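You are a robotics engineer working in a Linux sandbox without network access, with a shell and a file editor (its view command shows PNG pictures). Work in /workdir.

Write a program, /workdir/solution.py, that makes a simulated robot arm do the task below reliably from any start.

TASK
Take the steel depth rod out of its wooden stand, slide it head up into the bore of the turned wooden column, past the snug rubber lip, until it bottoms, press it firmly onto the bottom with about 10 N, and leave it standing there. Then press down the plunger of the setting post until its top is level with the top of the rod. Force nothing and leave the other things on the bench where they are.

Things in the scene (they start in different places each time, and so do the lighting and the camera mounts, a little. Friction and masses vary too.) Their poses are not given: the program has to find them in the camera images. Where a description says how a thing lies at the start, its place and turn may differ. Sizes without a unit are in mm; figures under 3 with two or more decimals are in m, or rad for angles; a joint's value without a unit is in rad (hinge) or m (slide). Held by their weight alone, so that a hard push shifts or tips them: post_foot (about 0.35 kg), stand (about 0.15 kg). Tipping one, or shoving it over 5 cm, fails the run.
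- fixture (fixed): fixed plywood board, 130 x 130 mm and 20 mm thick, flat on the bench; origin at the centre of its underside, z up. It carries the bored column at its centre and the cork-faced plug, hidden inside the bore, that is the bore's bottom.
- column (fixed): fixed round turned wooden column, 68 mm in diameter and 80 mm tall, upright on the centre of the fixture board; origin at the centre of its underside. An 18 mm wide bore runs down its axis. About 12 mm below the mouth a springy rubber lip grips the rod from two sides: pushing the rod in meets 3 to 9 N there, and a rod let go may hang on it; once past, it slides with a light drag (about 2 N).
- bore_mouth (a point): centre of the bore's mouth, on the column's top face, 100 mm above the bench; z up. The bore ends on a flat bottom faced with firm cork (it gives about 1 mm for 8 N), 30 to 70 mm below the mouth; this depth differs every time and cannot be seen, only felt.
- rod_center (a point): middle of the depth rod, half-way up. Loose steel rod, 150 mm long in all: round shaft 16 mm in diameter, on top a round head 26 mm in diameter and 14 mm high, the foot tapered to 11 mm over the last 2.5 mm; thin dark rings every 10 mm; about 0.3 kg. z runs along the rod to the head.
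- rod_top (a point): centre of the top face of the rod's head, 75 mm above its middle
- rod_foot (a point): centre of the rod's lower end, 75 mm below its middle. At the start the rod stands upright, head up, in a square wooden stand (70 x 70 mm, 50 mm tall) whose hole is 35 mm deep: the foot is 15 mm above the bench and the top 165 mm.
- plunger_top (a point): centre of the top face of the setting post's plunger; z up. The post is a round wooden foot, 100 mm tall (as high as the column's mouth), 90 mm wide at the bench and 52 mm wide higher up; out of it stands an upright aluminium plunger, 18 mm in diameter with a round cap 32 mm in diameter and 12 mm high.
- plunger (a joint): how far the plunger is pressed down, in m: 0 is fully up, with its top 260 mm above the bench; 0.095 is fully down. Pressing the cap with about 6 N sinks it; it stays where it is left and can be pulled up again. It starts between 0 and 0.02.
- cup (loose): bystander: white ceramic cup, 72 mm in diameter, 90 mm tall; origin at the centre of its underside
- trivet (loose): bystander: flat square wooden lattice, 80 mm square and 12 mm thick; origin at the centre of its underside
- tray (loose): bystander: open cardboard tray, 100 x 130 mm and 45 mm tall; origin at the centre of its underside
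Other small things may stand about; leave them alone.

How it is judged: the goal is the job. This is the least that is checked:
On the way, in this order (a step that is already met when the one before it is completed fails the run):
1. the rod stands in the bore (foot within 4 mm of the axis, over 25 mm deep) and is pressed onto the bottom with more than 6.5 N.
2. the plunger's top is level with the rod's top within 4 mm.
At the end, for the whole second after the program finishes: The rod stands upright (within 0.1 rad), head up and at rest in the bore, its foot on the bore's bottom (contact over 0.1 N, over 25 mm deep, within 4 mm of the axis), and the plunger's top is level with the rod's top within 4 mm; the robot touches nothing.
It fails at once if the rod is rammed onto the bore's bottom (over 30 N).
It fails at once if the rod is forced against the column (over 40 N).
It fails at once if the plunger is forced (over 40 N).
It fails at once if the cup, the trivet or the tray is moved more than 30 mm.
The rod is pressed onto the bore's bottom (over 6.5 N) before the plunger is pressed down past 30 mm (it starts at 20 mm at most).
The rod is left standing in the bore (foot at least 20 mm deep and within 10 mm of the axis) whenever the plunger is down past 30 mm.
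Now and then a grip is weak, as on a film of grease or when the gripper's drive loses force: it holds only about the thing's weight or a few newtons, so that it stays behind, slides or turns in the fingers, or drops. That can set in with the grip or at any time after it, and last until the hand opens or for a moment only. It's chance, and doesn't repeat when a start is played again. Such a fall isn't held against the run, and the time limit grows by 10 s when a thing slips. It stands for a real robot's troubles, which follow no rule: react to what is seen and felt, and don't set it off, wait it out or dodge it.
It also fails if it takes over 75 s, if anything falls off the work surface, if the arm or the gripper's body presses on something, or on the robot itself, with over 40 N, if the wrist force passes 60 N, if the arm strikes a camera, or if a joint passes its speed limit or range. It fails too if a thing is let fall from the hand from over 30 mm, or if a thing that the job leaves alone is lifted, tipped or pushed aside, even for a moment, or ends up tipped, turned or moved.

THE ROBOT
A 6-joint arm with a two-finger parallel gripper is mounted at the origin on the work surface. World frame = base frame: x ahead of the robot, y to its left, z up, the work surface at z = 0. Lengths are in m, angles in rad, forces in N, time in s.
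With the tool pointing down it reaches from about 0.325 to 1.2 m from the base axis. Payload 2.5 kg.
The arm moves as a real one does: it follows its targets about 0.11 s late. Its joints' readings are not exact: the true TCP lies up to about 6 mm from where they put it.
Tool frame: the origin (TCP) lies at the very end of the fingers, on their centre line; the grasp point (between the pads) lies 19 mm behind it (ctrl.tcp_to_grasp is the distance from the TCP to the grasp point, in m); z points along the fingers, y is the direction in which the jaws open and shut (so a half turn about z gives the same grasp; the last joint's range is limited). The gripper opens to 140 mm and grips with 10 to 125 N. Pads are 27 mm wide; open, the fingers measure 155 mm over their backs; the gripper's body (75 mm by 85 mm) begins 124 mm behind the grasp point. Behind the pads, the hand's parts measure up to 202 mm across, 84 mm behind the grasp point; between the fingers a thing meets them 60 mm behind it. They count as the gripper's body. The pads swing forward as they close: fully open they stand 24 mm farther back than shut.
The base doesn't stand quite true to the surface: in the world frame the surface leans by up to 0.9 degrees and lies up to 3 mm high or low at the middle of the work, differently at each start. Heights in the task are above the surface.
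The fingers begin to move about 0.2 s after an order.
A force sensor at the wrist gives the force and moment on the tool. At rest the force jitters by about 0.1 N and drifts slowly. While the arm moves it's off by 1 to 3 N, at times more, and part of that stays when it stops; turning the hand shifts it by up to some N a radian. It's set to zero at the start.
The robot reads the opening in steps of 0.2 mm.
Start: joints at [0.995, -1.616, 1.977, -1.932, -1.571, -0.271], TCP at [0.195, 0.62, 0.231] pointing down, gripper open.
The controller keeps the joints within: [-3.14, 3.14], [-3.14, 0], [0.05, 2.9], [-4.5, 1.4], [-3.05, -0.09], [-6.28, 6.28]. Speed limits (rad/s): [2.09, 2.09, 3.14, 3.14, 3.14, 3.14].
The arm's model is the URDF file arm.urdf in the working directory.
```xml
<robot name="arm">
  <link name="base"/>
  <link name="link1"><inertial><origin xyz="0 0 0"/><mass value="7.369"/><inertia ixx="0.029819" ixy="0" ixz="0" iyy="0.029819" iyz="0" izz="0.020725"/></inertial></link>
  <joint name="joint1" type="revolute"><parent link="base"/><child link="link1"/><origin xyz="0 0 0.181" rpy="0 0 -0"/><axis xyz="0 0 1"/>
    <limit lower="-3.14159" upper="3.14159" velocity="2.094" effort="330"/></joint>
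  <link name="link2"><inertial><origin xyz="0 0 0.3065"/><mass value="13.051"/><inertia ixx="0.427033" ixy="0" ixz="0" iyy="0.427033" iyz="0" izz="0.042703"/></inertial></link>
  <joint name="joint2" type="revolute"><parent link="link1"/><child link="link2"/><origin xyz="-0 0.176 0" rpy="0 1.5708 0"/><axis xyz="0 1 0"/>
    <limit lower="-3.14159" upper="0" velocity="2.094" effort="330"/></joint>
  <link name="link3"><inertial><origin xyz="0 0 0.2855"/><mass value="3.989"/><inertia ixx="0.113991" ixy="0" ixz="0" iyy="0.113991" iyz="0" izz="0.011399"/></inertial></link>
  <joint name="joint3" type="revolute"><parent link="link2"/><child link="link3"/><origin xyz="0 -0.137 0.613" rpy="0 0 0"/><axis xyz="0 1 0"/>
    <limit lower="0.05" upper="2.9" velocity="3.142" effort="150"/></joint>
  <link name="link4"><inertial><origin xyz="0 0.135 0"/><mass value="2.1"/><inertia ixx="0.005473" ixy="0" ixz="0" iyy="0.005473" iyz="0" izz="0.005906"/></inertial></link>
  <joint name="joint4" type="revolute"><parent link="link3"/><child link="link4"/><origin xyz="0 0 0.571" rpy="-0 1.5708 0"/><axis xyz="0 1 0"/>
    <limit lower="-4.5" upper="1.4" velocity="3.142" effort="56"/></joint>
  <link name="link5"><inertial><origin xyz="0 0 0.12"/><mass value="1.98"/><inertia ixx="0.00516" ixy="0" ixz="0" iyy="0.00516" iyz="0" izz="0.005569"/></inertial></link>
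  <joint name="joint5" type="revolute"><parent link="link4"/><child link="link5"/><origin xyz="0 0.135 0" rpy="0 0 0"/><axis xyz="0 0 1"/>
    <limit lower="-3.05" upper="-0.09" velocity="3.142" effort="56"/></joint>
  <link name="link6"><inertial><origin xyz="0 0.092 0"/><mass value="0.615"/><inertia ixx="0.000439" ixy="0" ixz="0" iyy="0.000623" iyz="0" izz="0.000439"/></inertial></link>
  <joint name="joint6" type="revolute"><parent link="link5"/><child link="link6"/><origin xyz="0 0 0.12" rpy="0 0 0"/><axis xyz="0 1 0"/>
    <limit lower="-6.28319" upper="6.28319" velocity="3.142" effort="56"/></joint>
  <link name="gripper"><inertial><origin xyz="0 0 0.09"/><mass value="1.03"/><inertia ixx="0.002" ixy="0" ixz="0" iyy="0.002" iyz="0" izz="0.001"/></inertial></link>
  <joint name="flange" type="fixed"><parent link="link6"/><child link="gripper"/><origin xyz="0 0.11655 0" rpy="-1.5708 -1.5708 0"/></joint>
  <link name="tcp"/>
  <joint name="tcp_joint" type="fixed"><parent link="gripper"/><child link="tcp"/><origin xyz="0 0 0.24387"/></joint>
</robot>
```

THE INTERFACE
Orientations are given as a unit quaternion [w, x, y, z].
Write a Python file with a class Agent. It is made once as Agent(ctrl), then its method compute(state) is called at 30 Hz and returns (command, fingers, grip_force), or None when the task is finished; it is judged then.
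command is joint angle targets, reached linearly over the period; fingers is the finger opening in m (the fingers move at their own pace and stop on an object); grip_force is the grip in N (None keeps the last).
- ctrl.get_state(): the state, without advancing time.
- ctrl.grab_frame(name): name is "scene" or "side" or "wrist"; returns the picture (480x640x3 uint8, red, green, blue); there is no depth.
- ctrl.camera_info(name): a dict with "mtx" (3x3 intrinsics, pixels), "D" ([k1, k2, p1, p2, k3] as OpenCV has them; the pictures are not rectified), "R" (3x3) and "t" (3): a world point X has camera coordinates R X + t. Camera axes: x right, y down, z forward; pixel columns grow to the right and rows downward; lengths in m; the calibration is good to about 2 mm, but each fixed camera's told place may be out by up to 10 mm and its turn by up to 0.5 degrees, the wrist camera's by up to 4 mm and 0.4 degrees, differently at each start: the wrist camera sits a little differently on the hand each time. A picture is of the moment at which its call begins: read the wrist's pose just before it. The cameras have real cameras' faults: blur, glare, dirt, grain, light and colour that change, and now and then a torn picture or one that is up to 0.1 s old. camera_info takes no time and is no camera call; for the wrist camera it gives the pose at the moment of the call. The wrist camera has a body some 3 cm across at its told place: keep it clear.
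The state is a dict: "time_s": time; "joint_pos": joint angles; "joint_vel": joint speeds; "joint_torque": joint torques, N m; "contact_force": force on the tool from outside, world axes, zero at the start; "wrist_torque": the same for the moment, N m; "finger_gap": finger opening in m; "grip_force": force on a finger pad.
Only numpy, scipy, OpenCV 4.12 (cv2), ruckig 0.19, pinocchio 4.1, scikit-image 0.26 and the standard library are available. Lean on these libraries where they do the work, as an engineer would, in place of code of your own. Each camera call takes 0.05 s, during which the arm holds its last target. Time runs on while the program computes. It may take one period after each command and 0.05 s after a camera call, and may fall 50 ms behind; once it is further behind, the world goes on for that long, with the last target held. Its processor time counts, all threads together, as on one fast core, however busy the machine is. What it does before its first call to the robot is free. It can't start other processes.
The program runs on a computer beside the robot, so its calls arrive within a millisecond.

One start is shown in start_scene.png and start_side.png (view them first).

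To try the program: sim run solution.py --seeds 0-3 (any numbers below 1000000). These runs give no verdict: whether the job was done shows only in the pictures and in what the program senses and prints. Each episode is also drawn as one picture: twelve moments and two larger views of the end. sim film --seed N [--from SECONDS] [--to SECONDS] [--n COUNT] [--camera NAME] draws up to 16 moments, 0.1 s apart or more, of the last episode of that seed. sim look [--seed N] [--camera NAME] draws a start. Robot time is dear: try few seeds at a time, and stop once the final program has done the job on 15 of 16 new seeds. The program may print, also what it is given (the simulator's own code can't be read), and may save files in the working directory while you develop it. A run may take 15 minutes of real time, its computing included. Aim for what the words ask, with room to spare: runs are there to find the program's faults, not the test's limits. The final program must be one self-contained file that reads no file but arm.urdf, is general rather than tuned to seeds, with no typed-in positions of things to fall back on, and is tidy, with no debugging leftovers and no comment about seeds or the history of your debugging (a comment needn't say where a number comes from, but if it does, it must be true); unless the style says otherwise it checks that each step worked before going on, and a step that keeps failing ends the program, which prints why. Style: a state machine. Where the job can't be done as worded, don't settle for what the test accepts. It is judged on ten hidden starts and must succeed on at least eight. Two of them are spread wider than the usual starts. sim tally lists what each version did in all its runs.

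View /workdir/start_scene.png

View /workdir/start_side.png

```bash
cd /workdir; ls -la; sim --help; nproc; python3 -V
```

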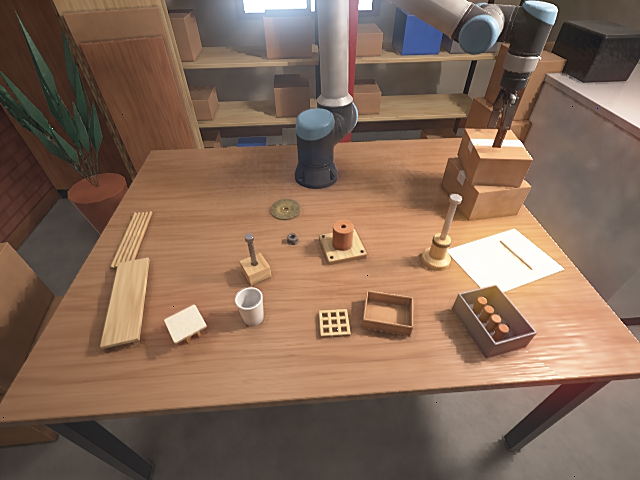

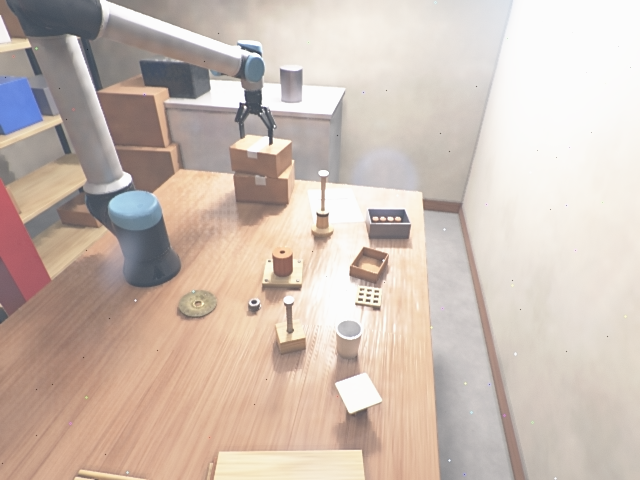

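```text
total 708
drwxr-xr-x  3 agent agent   4096 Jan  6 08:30 .
drwxr-xr-x 23 root  root    4096 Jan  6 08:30 ..
-rw-r--r--  1 agent agent   2862 Jan  1  1970 arm.urdf
drwxr-xr-x  2 agent agent   4096 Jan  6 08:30 pics
-rw-r--r--  1 agent agent 371702 Jan  1  1970 start_scene.png
-rw-r--r--  1 agent agent 334953 Jan  1  1970 start_side.png
usage: sim [-h] {run,look,film,tally} ...

positional arguments:
  {run,look,film,tally}

options:
  -h, --help            show this help message and exit
4
Python 3.13.15
```

```bash
cd /workdir; sim run --help; sim look --help; sim film --help; for s in 1 2 3; do sim look --seed $s; done; sim look --seed 1 --camera wrist; ls pics
```

```text
usage: sim run [-h] [--seeds SEEDS] [--film] program

positional arguments:
  program

options:
  -h, --help     show this help message and exit
  --seeds SEEDS
  --film
usage: sim look [-h] [--seed SEED] [--camera CAMERA]

options:
  -h, --help       show this help message and exit
  --seed SEED
  --camera CAMERA
usage: sim film [-h] [--seed SEED] [--from START] [--to STOP] [--n N]
                [--camera CAMERA]

options:
  -h, --help       show this help message and exit
  --seed SEED
  --from START
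  --to STOP
  --n N
  --camera CAMERA
picture: /workdir/pics/look_1.png
picture: /workdir/pics/look_2.png
picture: /workdir/pics/look_3.png
picture: /workdir/pics/look_4.png
look_1.png
look_2.png
look_3.png
look_4.png
```

View /workdir/pics/look_1.png

View /workdir/pics/look_2.png

View /workdir/pics/look_3.png

View /workdir/pics/look_4.png

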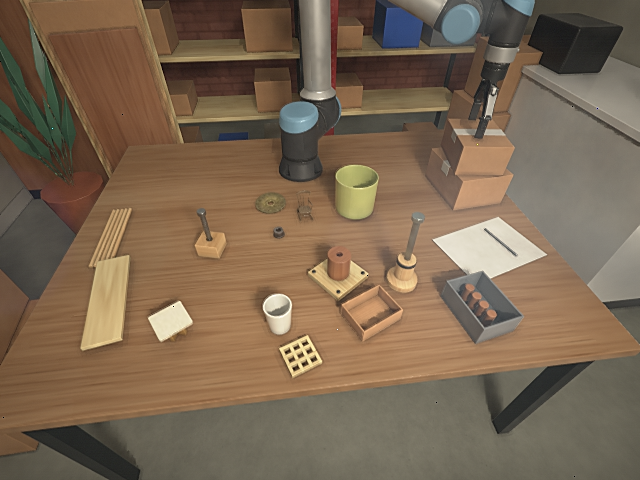

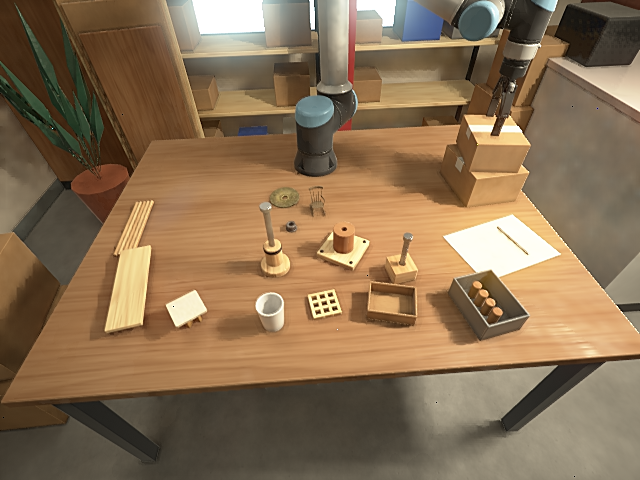

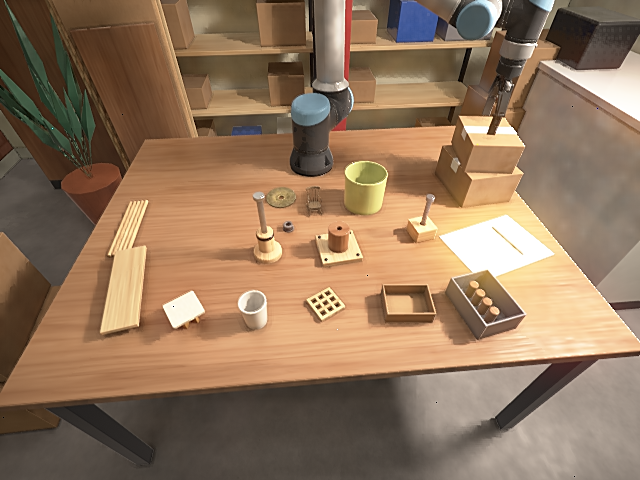

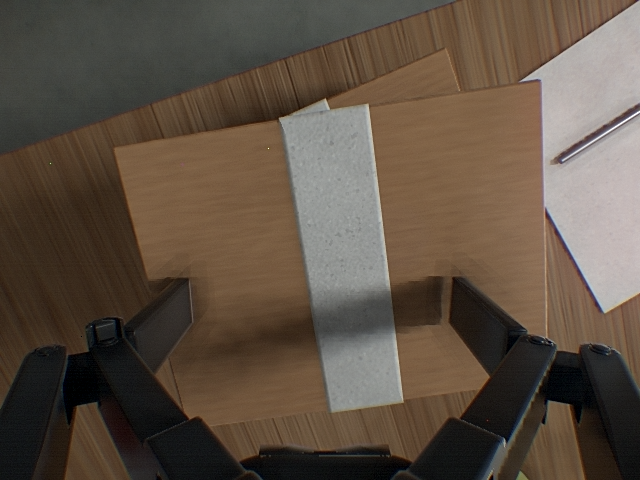

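```bash
mkdir -p /workdir/dev/data; cd /workdir; cat > dev/probe.py <<'E'
import numpy as np, pinocchio as pin, cv2, pickle, time, os
np.set_printoptions(precision=4,suppress=True)
class Agent:
    def __init__(s,ctrl):
        s.c=ctrl; s.m=pin.buildModelFromUrdf('arm.urdf'); s.d=s.m.createData(); s.f=s.m.getFrameId('tcp')
        st=ctrl.get_state(); print(st, ctrl.tcp_to_grasp,[a for a in dir(ctrl) if a[0]!='_'], os.getcwd())
        T=s.fk(np.array(st['joint_pos'])); print(T)
        for n in ('scene','side','wrist'):
            i=ctrl.camera_info(n); print(n,i); R=np.array(i['R']);t=np.array(i['t']); print('pos',-R.T@t)
        print('cam in tool',T.rotation.T@R.T, T.rotation.T@(-R.T@t-T.translation))
    def fk(s,q):
        pin.framesForwardKinematics(s.m,s.d,q); return s.d.oMf[s.f].copy()
    def compute(s,st): return None
E
sim run dev/probe.py --seeds 0-1
```

```text
seed 0: ran (1.3 s)
  peaks (forces smoothed over 0.04 s; joint_speed as a share of its limit): {'wrist_N': 0.03, 'joint_speed': 0.0}
  printed:
    {'time_s': 0.0, 'joint_pos': array([ 0.995 , -1.6163,  1.9774, -1.9319, -1.5708, -0.271 ]), 'joint_vel': array([ 0.0002,  0.    , -0.0018,  0.0002, -0.002 , -0.0004]), 'joint_torque': array([  0.0301, -41.2769, -44.4172,  -4.2476,  -0.0064,   0.0054]), 'contact_force': array([0., 0., 0.]), 'wrist_torque': array([-0.    , -0.0005,  0.0003]), 'grip_force': 0.0, 'finger_gap': 0.139965} 0.0188 ['IKError', 'camera_info', 'get_state', 'grab_frame', 'tcp_to_grasp'] /workdir
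      R =
        0.300088     0.953911 -7.34531e-07
        0.953911    -0.300088 -1.25889e-05
    -1.22291e-05  3.07711e-06           -1
      p = 0.195075 0.620045 0.231202
    
    scene {'mtx': array([[336.7111,   0.    , 319.5   ],
           [  0.    , 336.7111, 239.5   ],
           [  0.    ,   0.    ,   1.    ]]), 'D': array([ 0.003 , -0.0001,  0.    ,  0.    ,  0.    ]), 'R': array([[ 0.0794,  0.9967,  0.0163],
           [ 0.708 , -0.0449, -0.7048],
           [-0.7017,  0.0675, -0.7092]]), 't': array([-0.0483, -0.3155,  1.4821])}
    pos [ 1.2672 -0.0661  0.8296]
    side {'mtx': array([[390.7 ,   0.  , 324.14],
           [  0.  , 390.15, 242.49],
           [  0.  ,   0.  ,   1.  ]]), 'D': array([-0.0551,  0.0623, -0.0006,  0.0009, -0.0206]), 'R': array([[ 0.9882,  0.1529,  0.0063],
           [ 0.0917, -0.559 , -0.8241],
           [-0.1225,  0.8149, -0.5665]]), 't': array([-0.616 ,  0.0726,  1.3219])}
    pos [ 0.7639 -0.9425  0.8125]
    wrist {'mtx': array([[392.94,   0.  , 317.83],
           [  0.  , 392.35, 243.05],
           [  0.  ,   0.  ,   1.  ]]), 'D': array([-0.0512,  0.0624,  0.0004,  0.0016, -0.0219]), 'R': array([[ 0.9539, -0.3   , -0.0012],
           [-0.2915, -0.9279,  0.2325],
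           [-0.0709, -0.2215, -0.9726]]), 't': array([0.0046, 0.6003, 0.6117])}
    pos [0.214  0.6939 0.4554]
    cam in tool [[ 0.0001 -0.9726 -0.2325]
     [ 1.      0.0004 -0.0011]
     [ 0.0012 -0.2325  0.9726]] [ 0.0761 -0.0041 -0.2242]
seed 1: ran (1.3 s)
  peaks (forces smoothed over 0.04 s; joint_speed as a share of its limit): {'wrist_N': 0.03, 'joint_speed': 0.0}
  printed:
    {'time_s': 0.0, 'joint_pos': array([ 0.995 , -1.6163,  1.9774, -1.9319, -1.5708, -0.271 ]), 'joint_vel': array([ 0.    ,  0.0003, -0.0008, -0.0002,  0.0008,  0.0007]), 'joint_torque': array([ -0.6612, -40.1511, -44.6681,  -4.2795,  -0.0042,   0.0121]), 'contact_force': array([0., 0., 0.]), 'wrist_torque': array([0.0058, 0.0039, 0.0022]), 'grip_force': 0.0, 'finger_gap': 0.139965} 0.0188 ['IKError', 'camera_info', 'get_state', 'grab_frame', 'tcp_to_grasp'] /workdir
      R =
        0.300097     0.953909  2.55495e-06
        0.953909    -0.300097 -4.57651e-06
    -3.59884e-06  3.81059e-06           -1
      p = 0.195075 0.620052 0.231205
    
    scene {'mtx': array([[336.7111,   0.    , 319.5   ],
           [  0.    , 336.7111, 239.5   ],
           [  0.    ,   0.    ,   1.    ]]), 'D': array([ 0.003 , -0.0001,  0.    ,  0.    ,  0.    ]), 'R': array([[ 0.1215,  0.9926,  0.007 ],
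           [ 0.6781, -0.0778, -0.7308],
           [-0.7248,  0.0936, -0.6825]]), 't': array([-0.083 , -0.307 ,  1.4664])}
    pos [ 1.2812 -0.0788  0.7771]
    side {'mtx': array([[390.7 ,   0.  , 324.14],
           [  0.  , 390.15, 242.49],
           [  0.  ,   0.  ,   1.  ]]), 'D': array([-0.0551,  0.0623, -0.0006,  0.0009, -0.0206]), 'R': array([[ 0.9907,  0.1308, -0.0372],
           [ 0.0467, -0.5844, -0.8101],
           [-0.1277,  0.8008, -0.5851]]), 't': array([-0.6151,  0.099 ,  1.3229])}
    pos [ 0.7737 -0.9211  0.8313]
    wrist {'mtx': array([[392.94,   0.  , 317.83],
           [  0.  , 392.35, 243.05],
           [  0.  ,   0.  ,   1.  ]]), 'D': array([-0.0512,  0.0624,  0.0004,  0.0016, -0.0219]), 'R': array([[ 0.9539, -0.3   , -0.0012],
           [-0.2915, -0.9279,  0.2325],
           [-0.0709, -0.2215, -0.9726]]), 't': array([0.0046, 0.6003, 0.6117])}
    pos [0.214  0.6939 0.4554]
    cam in tool [[ 0.0001 -0.9726 -0.2325]
     [ 1.      0.0004 -0.0011]
     [ 0.0012 -0.2325  0.9726]] [ 0.0761 -0.0041 -0.2242]
2 run
```

```bash
cd /workdir; cat > dev/base.txt <<'E'
import numpy as np, pinocchio as pin, cv2, pickle, time, os
np.set_printoptions(precision=4,suppress=True,linewidth=150)
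DT=1/30
def down(yaw,tilt=0.):
    c,s=np.cos(yaw),np.sin(yaw)
    return np.array([[c,s,0],[s,-c,0],[0,0,-1.]])@pin.exp3(np.array([0,tilt,0.]))
class Base:
    def __init__(s,ctrl):
        s.c=ctrl; s.m=pin.buildModelFromUrdf('arm.urdf'); s.d=s.m.createData(); s.f=s.m.getFrameId('tcp')
        s.st=ctrl.get_state(); s.q=np.array(s.st['joint_pos']); s.T=s.fk(s.q); s.gap=.14; s.force=40; s.g=s.run(); s.shots=[]; s.log=[]
    def fk(s,q):
        pin.framesForwardKinematics(s.m,s.d,q); return s.d.oMf[s.f].copy()
    def goto(s,T):
        q=s.q.copy()
        for _ in range(10):
            e=pin.log6(s.fk(q).actInv(T)).vector
            if np.abs(e).max()<1e-6: break
            q+=np.linalg.solve(pin.computeFrameJacobian(s.m,s.d,q,s.f),e)
        s.q=q; s.T=T
    def move(s,p,R=None,v=.4):
        A=s.T.copy(); R=A.rotation if R is None else R; p=np.array(p,float); w=pin.log3(A.rotation.T@R)
        D=np.linalg.norm(p-A.translation)
        n=int(max(D/v,np.linalg.norm(w)/1.0,np.sqrt(D*3),.3)*30)
        for i in range(1,n+1):
            u=i/n; u=u**3*(10-15*u+6*u*u)
            s.goto(pin.SE3(A.rotation@pin.exp3(w*u),A.translation+(p-A.translation)*u)); yield
    def wait(s,t):
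        for _ in range(int(t*30)): yield
    def shot(s,n):
        i=s.c.camera_info(n); q=s.c.get_state()['joint_pos']; im=s.c.grab_frame(n); T=s.fk(np.array(q))
        s.shots.append(dict(name=n,info=i,q=q,img=im,T=T.homogeneous,t=s.st['time_s']))
    def compute(s,st):
        s.st=st
        s.log.append(np.r_[st['time_s'],s.T.translation,s.fk(np.array(st['joint_pos'])).translation,st['contact_force'],st['wrist_torque'],st['finger_gap'],st['grip_force']])
        try: next(s.g)
        except StopIteration:
            fn='dev/data/%s_%.4f.pkl'%(s.tag,s.c.camera_info('scene')['t'][0]); print(fn)
            pickle.dump(dict(shots=s.shots,log=np.array(s.log)),open(fn,'wb')); return None
        return s.q,s.gap,s.force
E
cat dev/base.txt - > dev/p1.py <<'E'
class Agent(Base):
    tag='survey'
    def run(s):
        s.shot('scene'); s.shot('side')
        yield from s.move(s.T.translation+[0,0,.17])
        for y in (.2,0,-.2):
            yield from s.move([.58,y,.42],down(0))
            yield from s.wait(.35); s.shot('wrist')
E
sim run dev/p1.py --seeds 0-5
```

```text
seed 0: ran (6.18 s)
  peaks (forces smoothed over 0.04 s; joint_speed as a share of its limit): {'wrist_N': 2.98, 'joint_speed': 0.65}
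  printed:
    dev/data/survey_-0.0483.pkl
seed 1: ran (6.18 s)
  peaks (forces smoothed over 0.04 s; joint_speed as a share of its limit): {'wrist_N': 2.96, 'joint_speed': 0.65}
  printed:
    dev/data/survey_-0.0830.pkl
seed 2: ran (6.18 s)
  peaks (forces smoothed over 0.04 s; joint_speed as a share of its limit): {'wrist_N': 2.96, 'joint_speed': 0.65}
  printed:
    dev/data/survey_-0.0278.pkl
seed 3: ran (6.18 s)
  peaks (forces smoothed over 0.04 s; joint_speed as a share of its limit): {'wrist_N': 2.96, 'joint_speed': 0.65}
  printed:
    dev/data/survey_-0.0354.pkl
seed 4: ran (6.18 s)
  peaks (forces smoothed over 0.04 s; joint_speed as a share of its limit): {'wrist_N': 2.96, 'joint_speed': 0.65}
  printed:
    dev/data/survey_-0.0636.pkl
seed 5: ran (6.18 s)
  peaks (forces smoothed over 0.04 s; joint_speed as a share of its limit): {'wrist_N': 2.96, 'joint_speed': 0.65}
  printed:
    dev/data/survey_-0.0382.pkl
seed 0 drawn, picture: /workdir/pics/film_8_0.png
seed 1 drawn, picture: /workdir/pics/film_8_1.png
seed 2 drawn, picture: /workdir/pics/film_8_2.png
seed 3 drawn, picture: /workdir/pics/film_8_3.png
seed 4 drawn, picture: /workdir/pics/film_8_4.png
seed 5 drawn, picture: /workdir/pics/film_8_5.png
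6 run
```

```bash
cd /workdir; cat > dev/m.py <<'E'
import pickle,glob,numpy as np,cv2,sys
fs=sorted(glob.glob('dev/data/survey*'))
ims=[pickle.load(open(f,'rb'))['shots'][3]['img'] for f in fs]
cv2.imwrite('dev/o.png',np.vstack([np.hstack(ims[i:i+2]) for i in (0,2,4)])[...,::-1])
L=pickle.load(open(fs[0],'rb'))['log'];np.set_printoptions(precision=3,suppress=True,linewidth=170);print(L[::4])
E
python3 dev/m.py
```

View /workdir/dev/o.png

```text
[[ 0.     0.195  0.62   0.231  0.195  0.62   0.231  0.     0.     0.    -0.     0.001  0.001  0.14   0.   ]
 [ 0.233  0.195  0.62   0.24   0.195  0.62   0.232 -0.047  0.19  -1.267  0.012 -0.004 -0.001  0.14   0.   ]
 [ 0.367  0.195  0.62   0.28   0.195  0.62   0.248 -1.203 -0.394 -4.085  0.     0.002  0.002  0.14   0.   ]
 [ 0.5    0.195  0.62   0.339  0.195  0.62   0.294  0.345 -0.504 -1.766  0.014 -0.008 -0.006  0.14   0.   ]
 [ 0.633  0.195  0.62   0.386  0.195  0.621  0.351 -2.091  1.401  1.51   0.009  0.002 -0.002  0.14   0.   ]
 [ 0.767  0.195  0.62   0.401  0.195  0.621  0.39   0.252 -1.081  2.267 -0.001  0.016 -0.     0.14   0.   ]
 [ 0.9    0.196  0.619  0.401  0.195  0.62   0.401 -0.081  0.06   0.872  0.037  0.037  0.005  0.14   0.   ]
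 [ 1.033  0.209  0.605  0.402  0.199  0.616  0.401 -1.103  1.432  0.248  0.193  0.179  0.001  0.14   0.   ]
 [ 1.167  0.24   0.571  0.403  0.216  0.597  0.402 -2.455  1.215  0.146  0.277  0.252  0.005  0.14   0.   ]
 [ 1.3    0.29   0.517  0.406  0.252  0.558  0.404 -1.141 -0.968 -0.942  0.265  0.234  0.006  0.14   0.   ]
 [ 1.433  0.353  0.447  0.409  0.306  0.501  0.407 -0.432  0.518 -3.013  0.175  0.147 -0.006  0.14   0.   ]
 [ 1.567  0.422  0.373  0.412  0.371  0.43   0.41  -1.807  1.689 -0.176  0.051  0.029 -0.007  0.14   0.   ]
 [ 1.7    0.485  0.303  0.415  0.438  0.357  0.413  1.156 -2.148 -1.661 -0.092 -0.098 -0.013  0.14   0.   ]
 [ 1.833  0.535  0.249  0.418  0.498  0.291  0.416  2.51  -1.584 -0.897 -0.209 -0.198 -0.019  0.14   0.   ]
 [ 1.967  0.566  0.215  0.419  0.543  0.241  0.418  1.072 -1.044  0.12  -0.292 -0.26  -0.017  0.14   0.   ]
 [ 2.1    0.579  0.201  0.42   0.57   0.212  0.419  1.481 -1.952 -0.663 -0.273 -0.24  -0.02   0.14   0.   ]
 [ 2.233  0.58   0.2    0.42   0.579  0.201  0.42  -0.247 -0.788 -0.309 -0.136 -0.122 -0.021  0.14   0.   ]
 [ 2.367  0.58   0.2    0.42   0.58   0.2    0.42  -0.92  -0.269  0.107 -0.021 -0.012 -0.019  0.14   0.   ]
 [ 2.5    0.58   0.2    0.42   0.58   0.2    0.42  -0.965 -0.302 -0.014 -0.01  -0.01  -0.017  0.14   0.   ]
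 [ 2.683  0.58   0.196  0.42   0.58   0.2    0.42  -1.21   0.425 -0.036  0.077 -0.002 -0.017  0.14   0.   ]
 [ 2.817  0.58   0.166  0.42   0.58   0.19   0.42  -1.979  1.856 -1.207  0.384 -0.    -0.01   0.14   0.   ]
 [ 2.95   0.58   0.108  0.42   0.58   0.152  0.42  -1.029  1.22   0.602  0.314 -0.013 -0.007  0.14   0.   ]
 [ 3.083  0.58   0.046  0.42   0.581  0.093  0.42  -0.455  0.178 -0.3   -0.047 -0.015 -0.002  0.14   0.   ]
 [ 3.217  0.58   0.008  0.42   0.58   0.037  0.42  -0.836 -4.495 -0.562 -0.372 -0.007 -0.011  0.14   0.   ]
 [ 3.35   0.58   0.     0.42   0.58   0.006  0.42  -0.071 -3.643  0.719 -0.378  0.001 -0.005  0.14   0.   ]
 [ 3.483  0.58   0.     0.42   0.58   0.     0.42  -0.778 -0.46   0.076 -0.067 -0.007 -0.012  0.14   0.   ]
 [ 3.617  0.58   0.     0.42   0.58  -0.     0.42  -0.833 -0.336  0.249 -0.017 -0.    -0.017  0.14   0.   ]
 [ 3.8    0.58  -0.001  0.42   0.58  -0.     0.42  -0.592 -0.203  0.214  0.007 -0.006 -0.011  0.14   0.   ]
 [ 3.933  0.58  -0.023  0.42   0.58  -0.005  0.42  -0.039  2.511  0.449  0.334 -0.004 -0.009  0.14   0.   ]
 [ 4.067  0.58  -0.076  0.42   0.58  -0.035  0.42   1.32   1.398 -1.682  0.36   0.    -0.011  0.14   0.   ]
 [ 4.2    0.58  -0.139  0.42   0.581 -0.091  0.42  -1.039  0.548  0.608  0.06  -0.009 -0.015  0.14   0.   ]
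 [ 4.333  0.58  -0.186  0.42   0.581 -0.151  0.42   0.506 -1.931 -0.638 -0.312 -0.003 -0.011  0.14   0.   ]
 [ 4.467  0.58  -0.2    0.42   0.58  -0.189  0.42  -1.621 -1.854  0.345 -0.428  0.003 -0.001  0.14   0.   ]
 [ 4.6    0.58  -0.2    0.42   0.58  -0.199  0.42  -0.653 -0.997  0.232 -0.114  0.008 -0.018  0.14   0.   ]
 [ 4.733  0.58  -0.2    0.42   0.58  -0.2    0.42  -0.573 -0.331  0.256 -0.024  0.01  -0.006  0.14   0.   ]]
```

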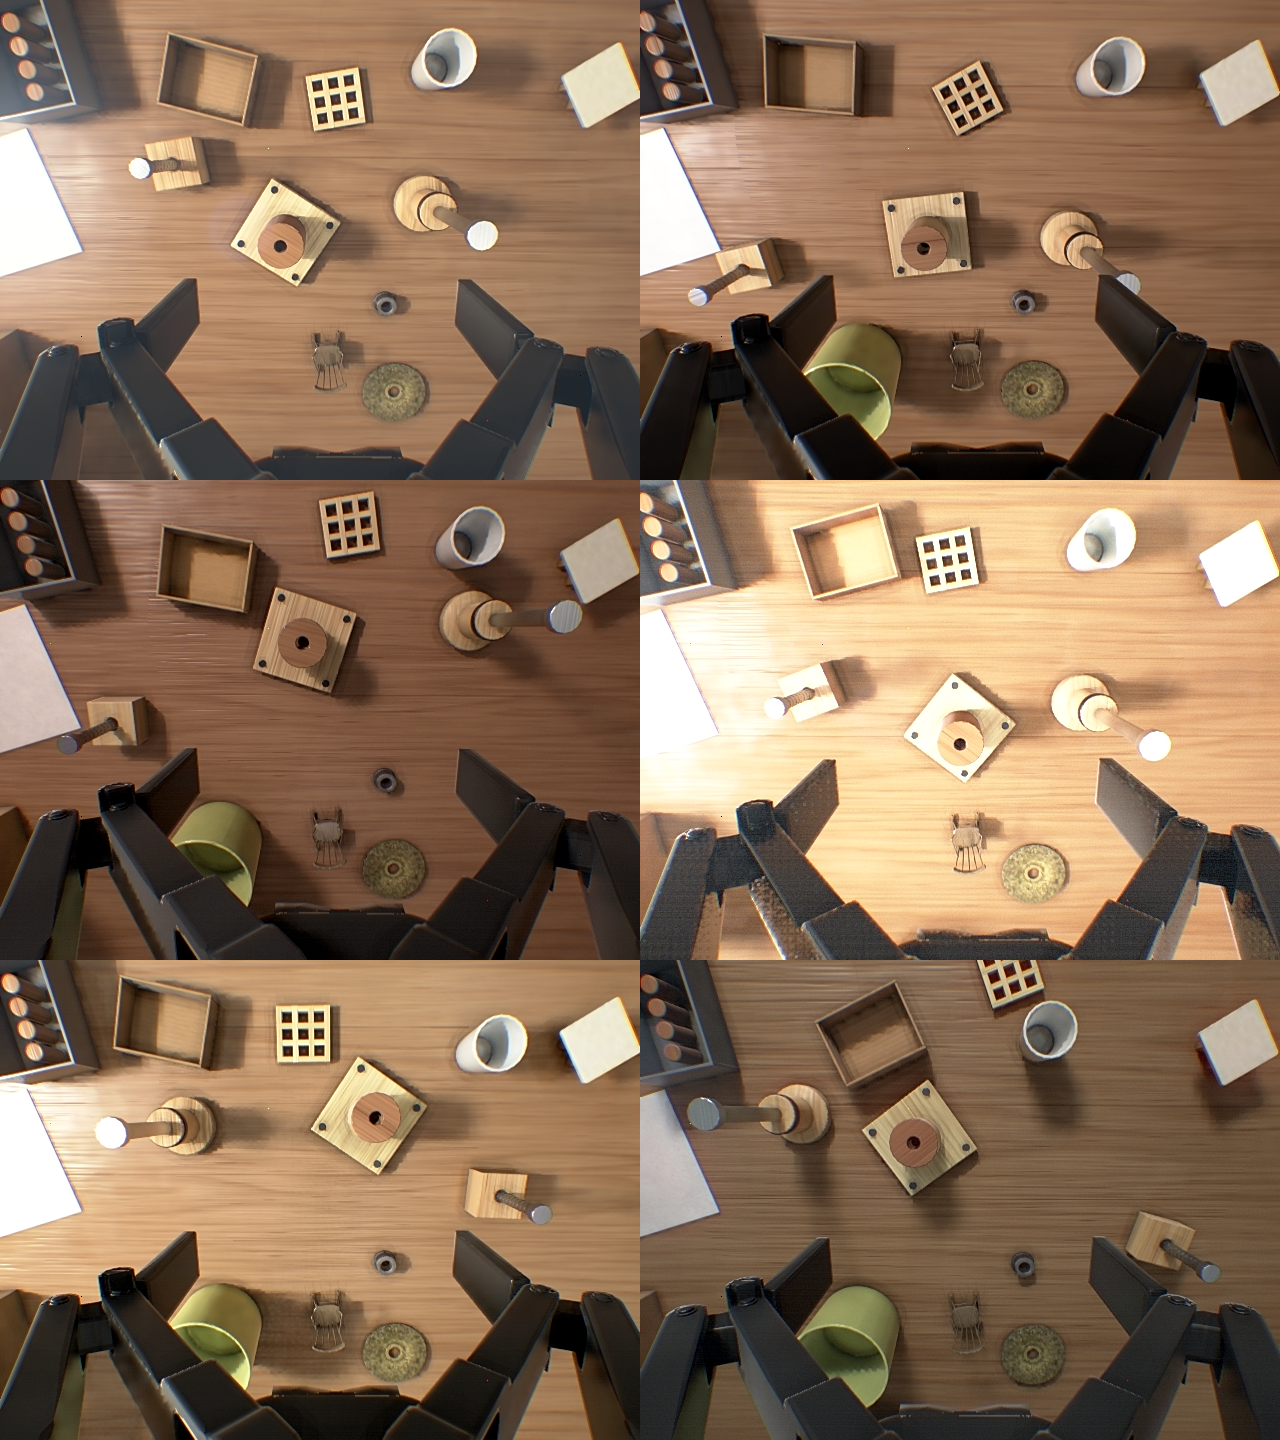

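```bash
cd /workdir; cat > dev/det.py <<'E'
import pickle,glob,numpy as np,cv2,sys,time
cv2.setNumThreads(1)
CELL=.0015; X0,X1,Y0,Y1=.3,.9,-.48,.48
NX,NY=int((X1-X0)/CELL),int((Y1-Y0)/CELL)
class View:
    def __init__(s,sh):
        i=sh['info']; s.K=i['mtx']; s.R=i['R']; s.t=i['t']
        s.img=cv2.undistort(sh['img'],s.K,i['D'])
    def H(s,z):
        return s.K@np.c_[s.R[:,0]*CELL,s.R[:,1]*CELL,s.R@[X0,Y0,z]+s.t]
    def field(s,z):
        m=cv2.warpPerspective(s.img,s.H(z),(NX,NY),flags=cv2.INTER_LINEAR|cv2.WARP_INVERSE_MAP,borderMode=cv2.BORDER_REPLICATE).astype(np.float32)
        gx=cv2.Sobel(m,-1,1,0,scale=1/8);gy=cv2.Sobel(m,-1,0,1,scale=1/8)
        o=np.ones((1,3),np.float32)
        a,b,c=cv2.transform(gx*gx,o),cv2.transform(gy*gy,o),cv2.transform(gx*gy,o)
        n=a+b+60
        return (a-b)/n,2*c/n
def ring(f,r):
    n=int(r/CELL)+3; y,x=np.mgrid[-n:n+1,-n:n+1]; w=np.exp(-.5*((np.hypot(x,y)-r/CELL)/.6)**2); w/=w.sum(); a=2*np.arctan2(y,x)
    return cv2.filter2D(f[0],-1,w*np.cos(a))+cv2.filter2D(f[1],-1,w*np.sin(a))
def dil(a,n=5): return cv2.dilate(a,cv2.getStructuringElement(cv2.MORPH_ELLIPSE,(n,n)))
def peaks(S,k=3):
    S=cv2.GaussianBlur(S,(0,0),1.5); o=[]
    for _ in range(k):
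        _,v,_,p=cv2.minMaxLoc(S); o.append((round(X0+p[0]*CELL,3),round(Y0+p[1]*CELL,3),round(v,2))); cv2.circle(S,p,25,-1,-1)
    return o
for f in sorted(glob.glob('dev/data/survey*')):
    V=[View(s) for s in pickle.load(open(f,'rb'))['shots'][2:]]
    t=time.time()
    F=[v.field(.1) for v in V]
    col=np.mean([dil(ring(x,.034)+ring(x,.009))/2 for x in F],0)
    rod=np.mean([dil(ring(v.field(.165),.013)) for v in V],0)
    top=np.mean([dil(ring(x,.026)) for x in F],0)
    cap=np.max([np.mean([dil(ring(v.field(z),.016)) for v in V],0) for z in (.238,.246,.254,.262)],0)
    base=np.mean([dil(ring(v.field(.012),.045)) for v in V],0)
    print(f,time.time()-t); print(' col',peaks(col)); print(' rod',peaks(rod)); print(' post',peaks((top+cap+base)/3),peaks(top,1),peaks(cap,1),peaks(base,1))
E
python3 dev/det.py
```

```text
dev/data/survey_-0.0278.pkl 0.5297515392303467
 col [(0.522, 0.058, 0.76), (0.772, -0.166, 0.48), (0.722, -0.018, 0.39)]
 rod [(0.635, 0.221, 0.53), (0.693, 0.006, 0.35), (0.747, -0.13, 0.34)]
 post [(0.572, -0.163, 0.59), (0.732, -0.027, 0.37), (0.511, 0.065, 0.22)] [(0.572, -0.163, 0.64)] [(0.572, -0.163, 0.54)] [(0.572, -0.163, 0.59)]
dev/data/survey_-0.0354.pkl 0.5474526882171631
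 col [(0.519, 0.054, 0.66), (0.764, -0.204, 0.46), (0.716, -0.01, 0.36)]
 rod [(0.47, 0.348, 0.52), (0.72, 0.341, 0.39), (0.588, 0.014, 0.34)]
 post [(0.513, -0.177, 0.54), (0.73, -0.015, 0.29), (0.748, -0.199, 0.21)] [(0.514, -0.177, 0.68)] [(0.724, -0.201, 0.39)] [(0.513, -0.178, 0.57)]
dev/data/survey_-0.0382.pkl 0.5657351016998291
 col [(0.639, 0.027, 0.7), (0.774, -0.202, 0.43), (0.787, -0.036, 0.38)]
 rod [(0.511, 0.327, 0.34), (0.752, -0.195, 0.3), (0.752, -0.01, 0.28)]
 post [(0.67, -0.232, 0.59), (0.802, -0.045, 0.28), (0.726, 0.158, 0.21)] [(0.67, -0.232, 0.6)] [(0.669, -0.234, 0.55)] [(0.67, -0.234, 0.64)]
dev/data/survey_-0.0483.pkl 0.6028923988342285
 col [(0.495, 0.003, 0.65), (0.772, -0.191, 0.41), (0.744, 0.02, 0.36)]
 rod [(0.561, 0.234, 0.39), (0.748, -0.184, 0.35), (0.724, 0.344, 0.34)]
 post [(0.54, -0.195, 0.63), (0.756, 0.027, 0.3), (0.765, 0.146, 0.21)] [(0.54, -0.195, 0.69)] [(0.54, -0.196, 0.61)] [(0.54, -0.193, 0.6)]
dev/data/survey_-0.0636.pkl 0.5927197933197021
 col [(0.645, -0.073, 0.68), (0.741, -0.234, 0.42), (0.753, 0.024, 0.41)]
 rod [(0.526, -0.277, 0.51), (0.718, 0.339, 0.35), (0.762, 0.045, 0.35)]
 post [(0.633, 0.216, 0.55), (0.766, 0.032, 0.28), (0.744, -0.223, 0.24)] [(0.633, 0.215, 0.59)] [(0.635, 0.216, 0.5)] [(0.631, 0.216, 0.57)]
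dev/data/survey_-0.0830.pkl 0.5819077491760254
 col [(0.612, 0.066, 0.67), (0.756, -0.115, 0.49), (0.822, -0.063, 0.29)]
 rod [(0.447, -0.326, 0.54), (0.649, 0.191, 0.34), (0.742, -0.087, 0.31)]
 post [(0.652, 0.254, 0.54), (0.77, -0.112, 0.29), (0.618, 0.102, 0.17)] [(0.651, 0.252, 0.53)] [(0.654, 0.252, 0.54)] [(0.651, 0.255, 0.58)]
```

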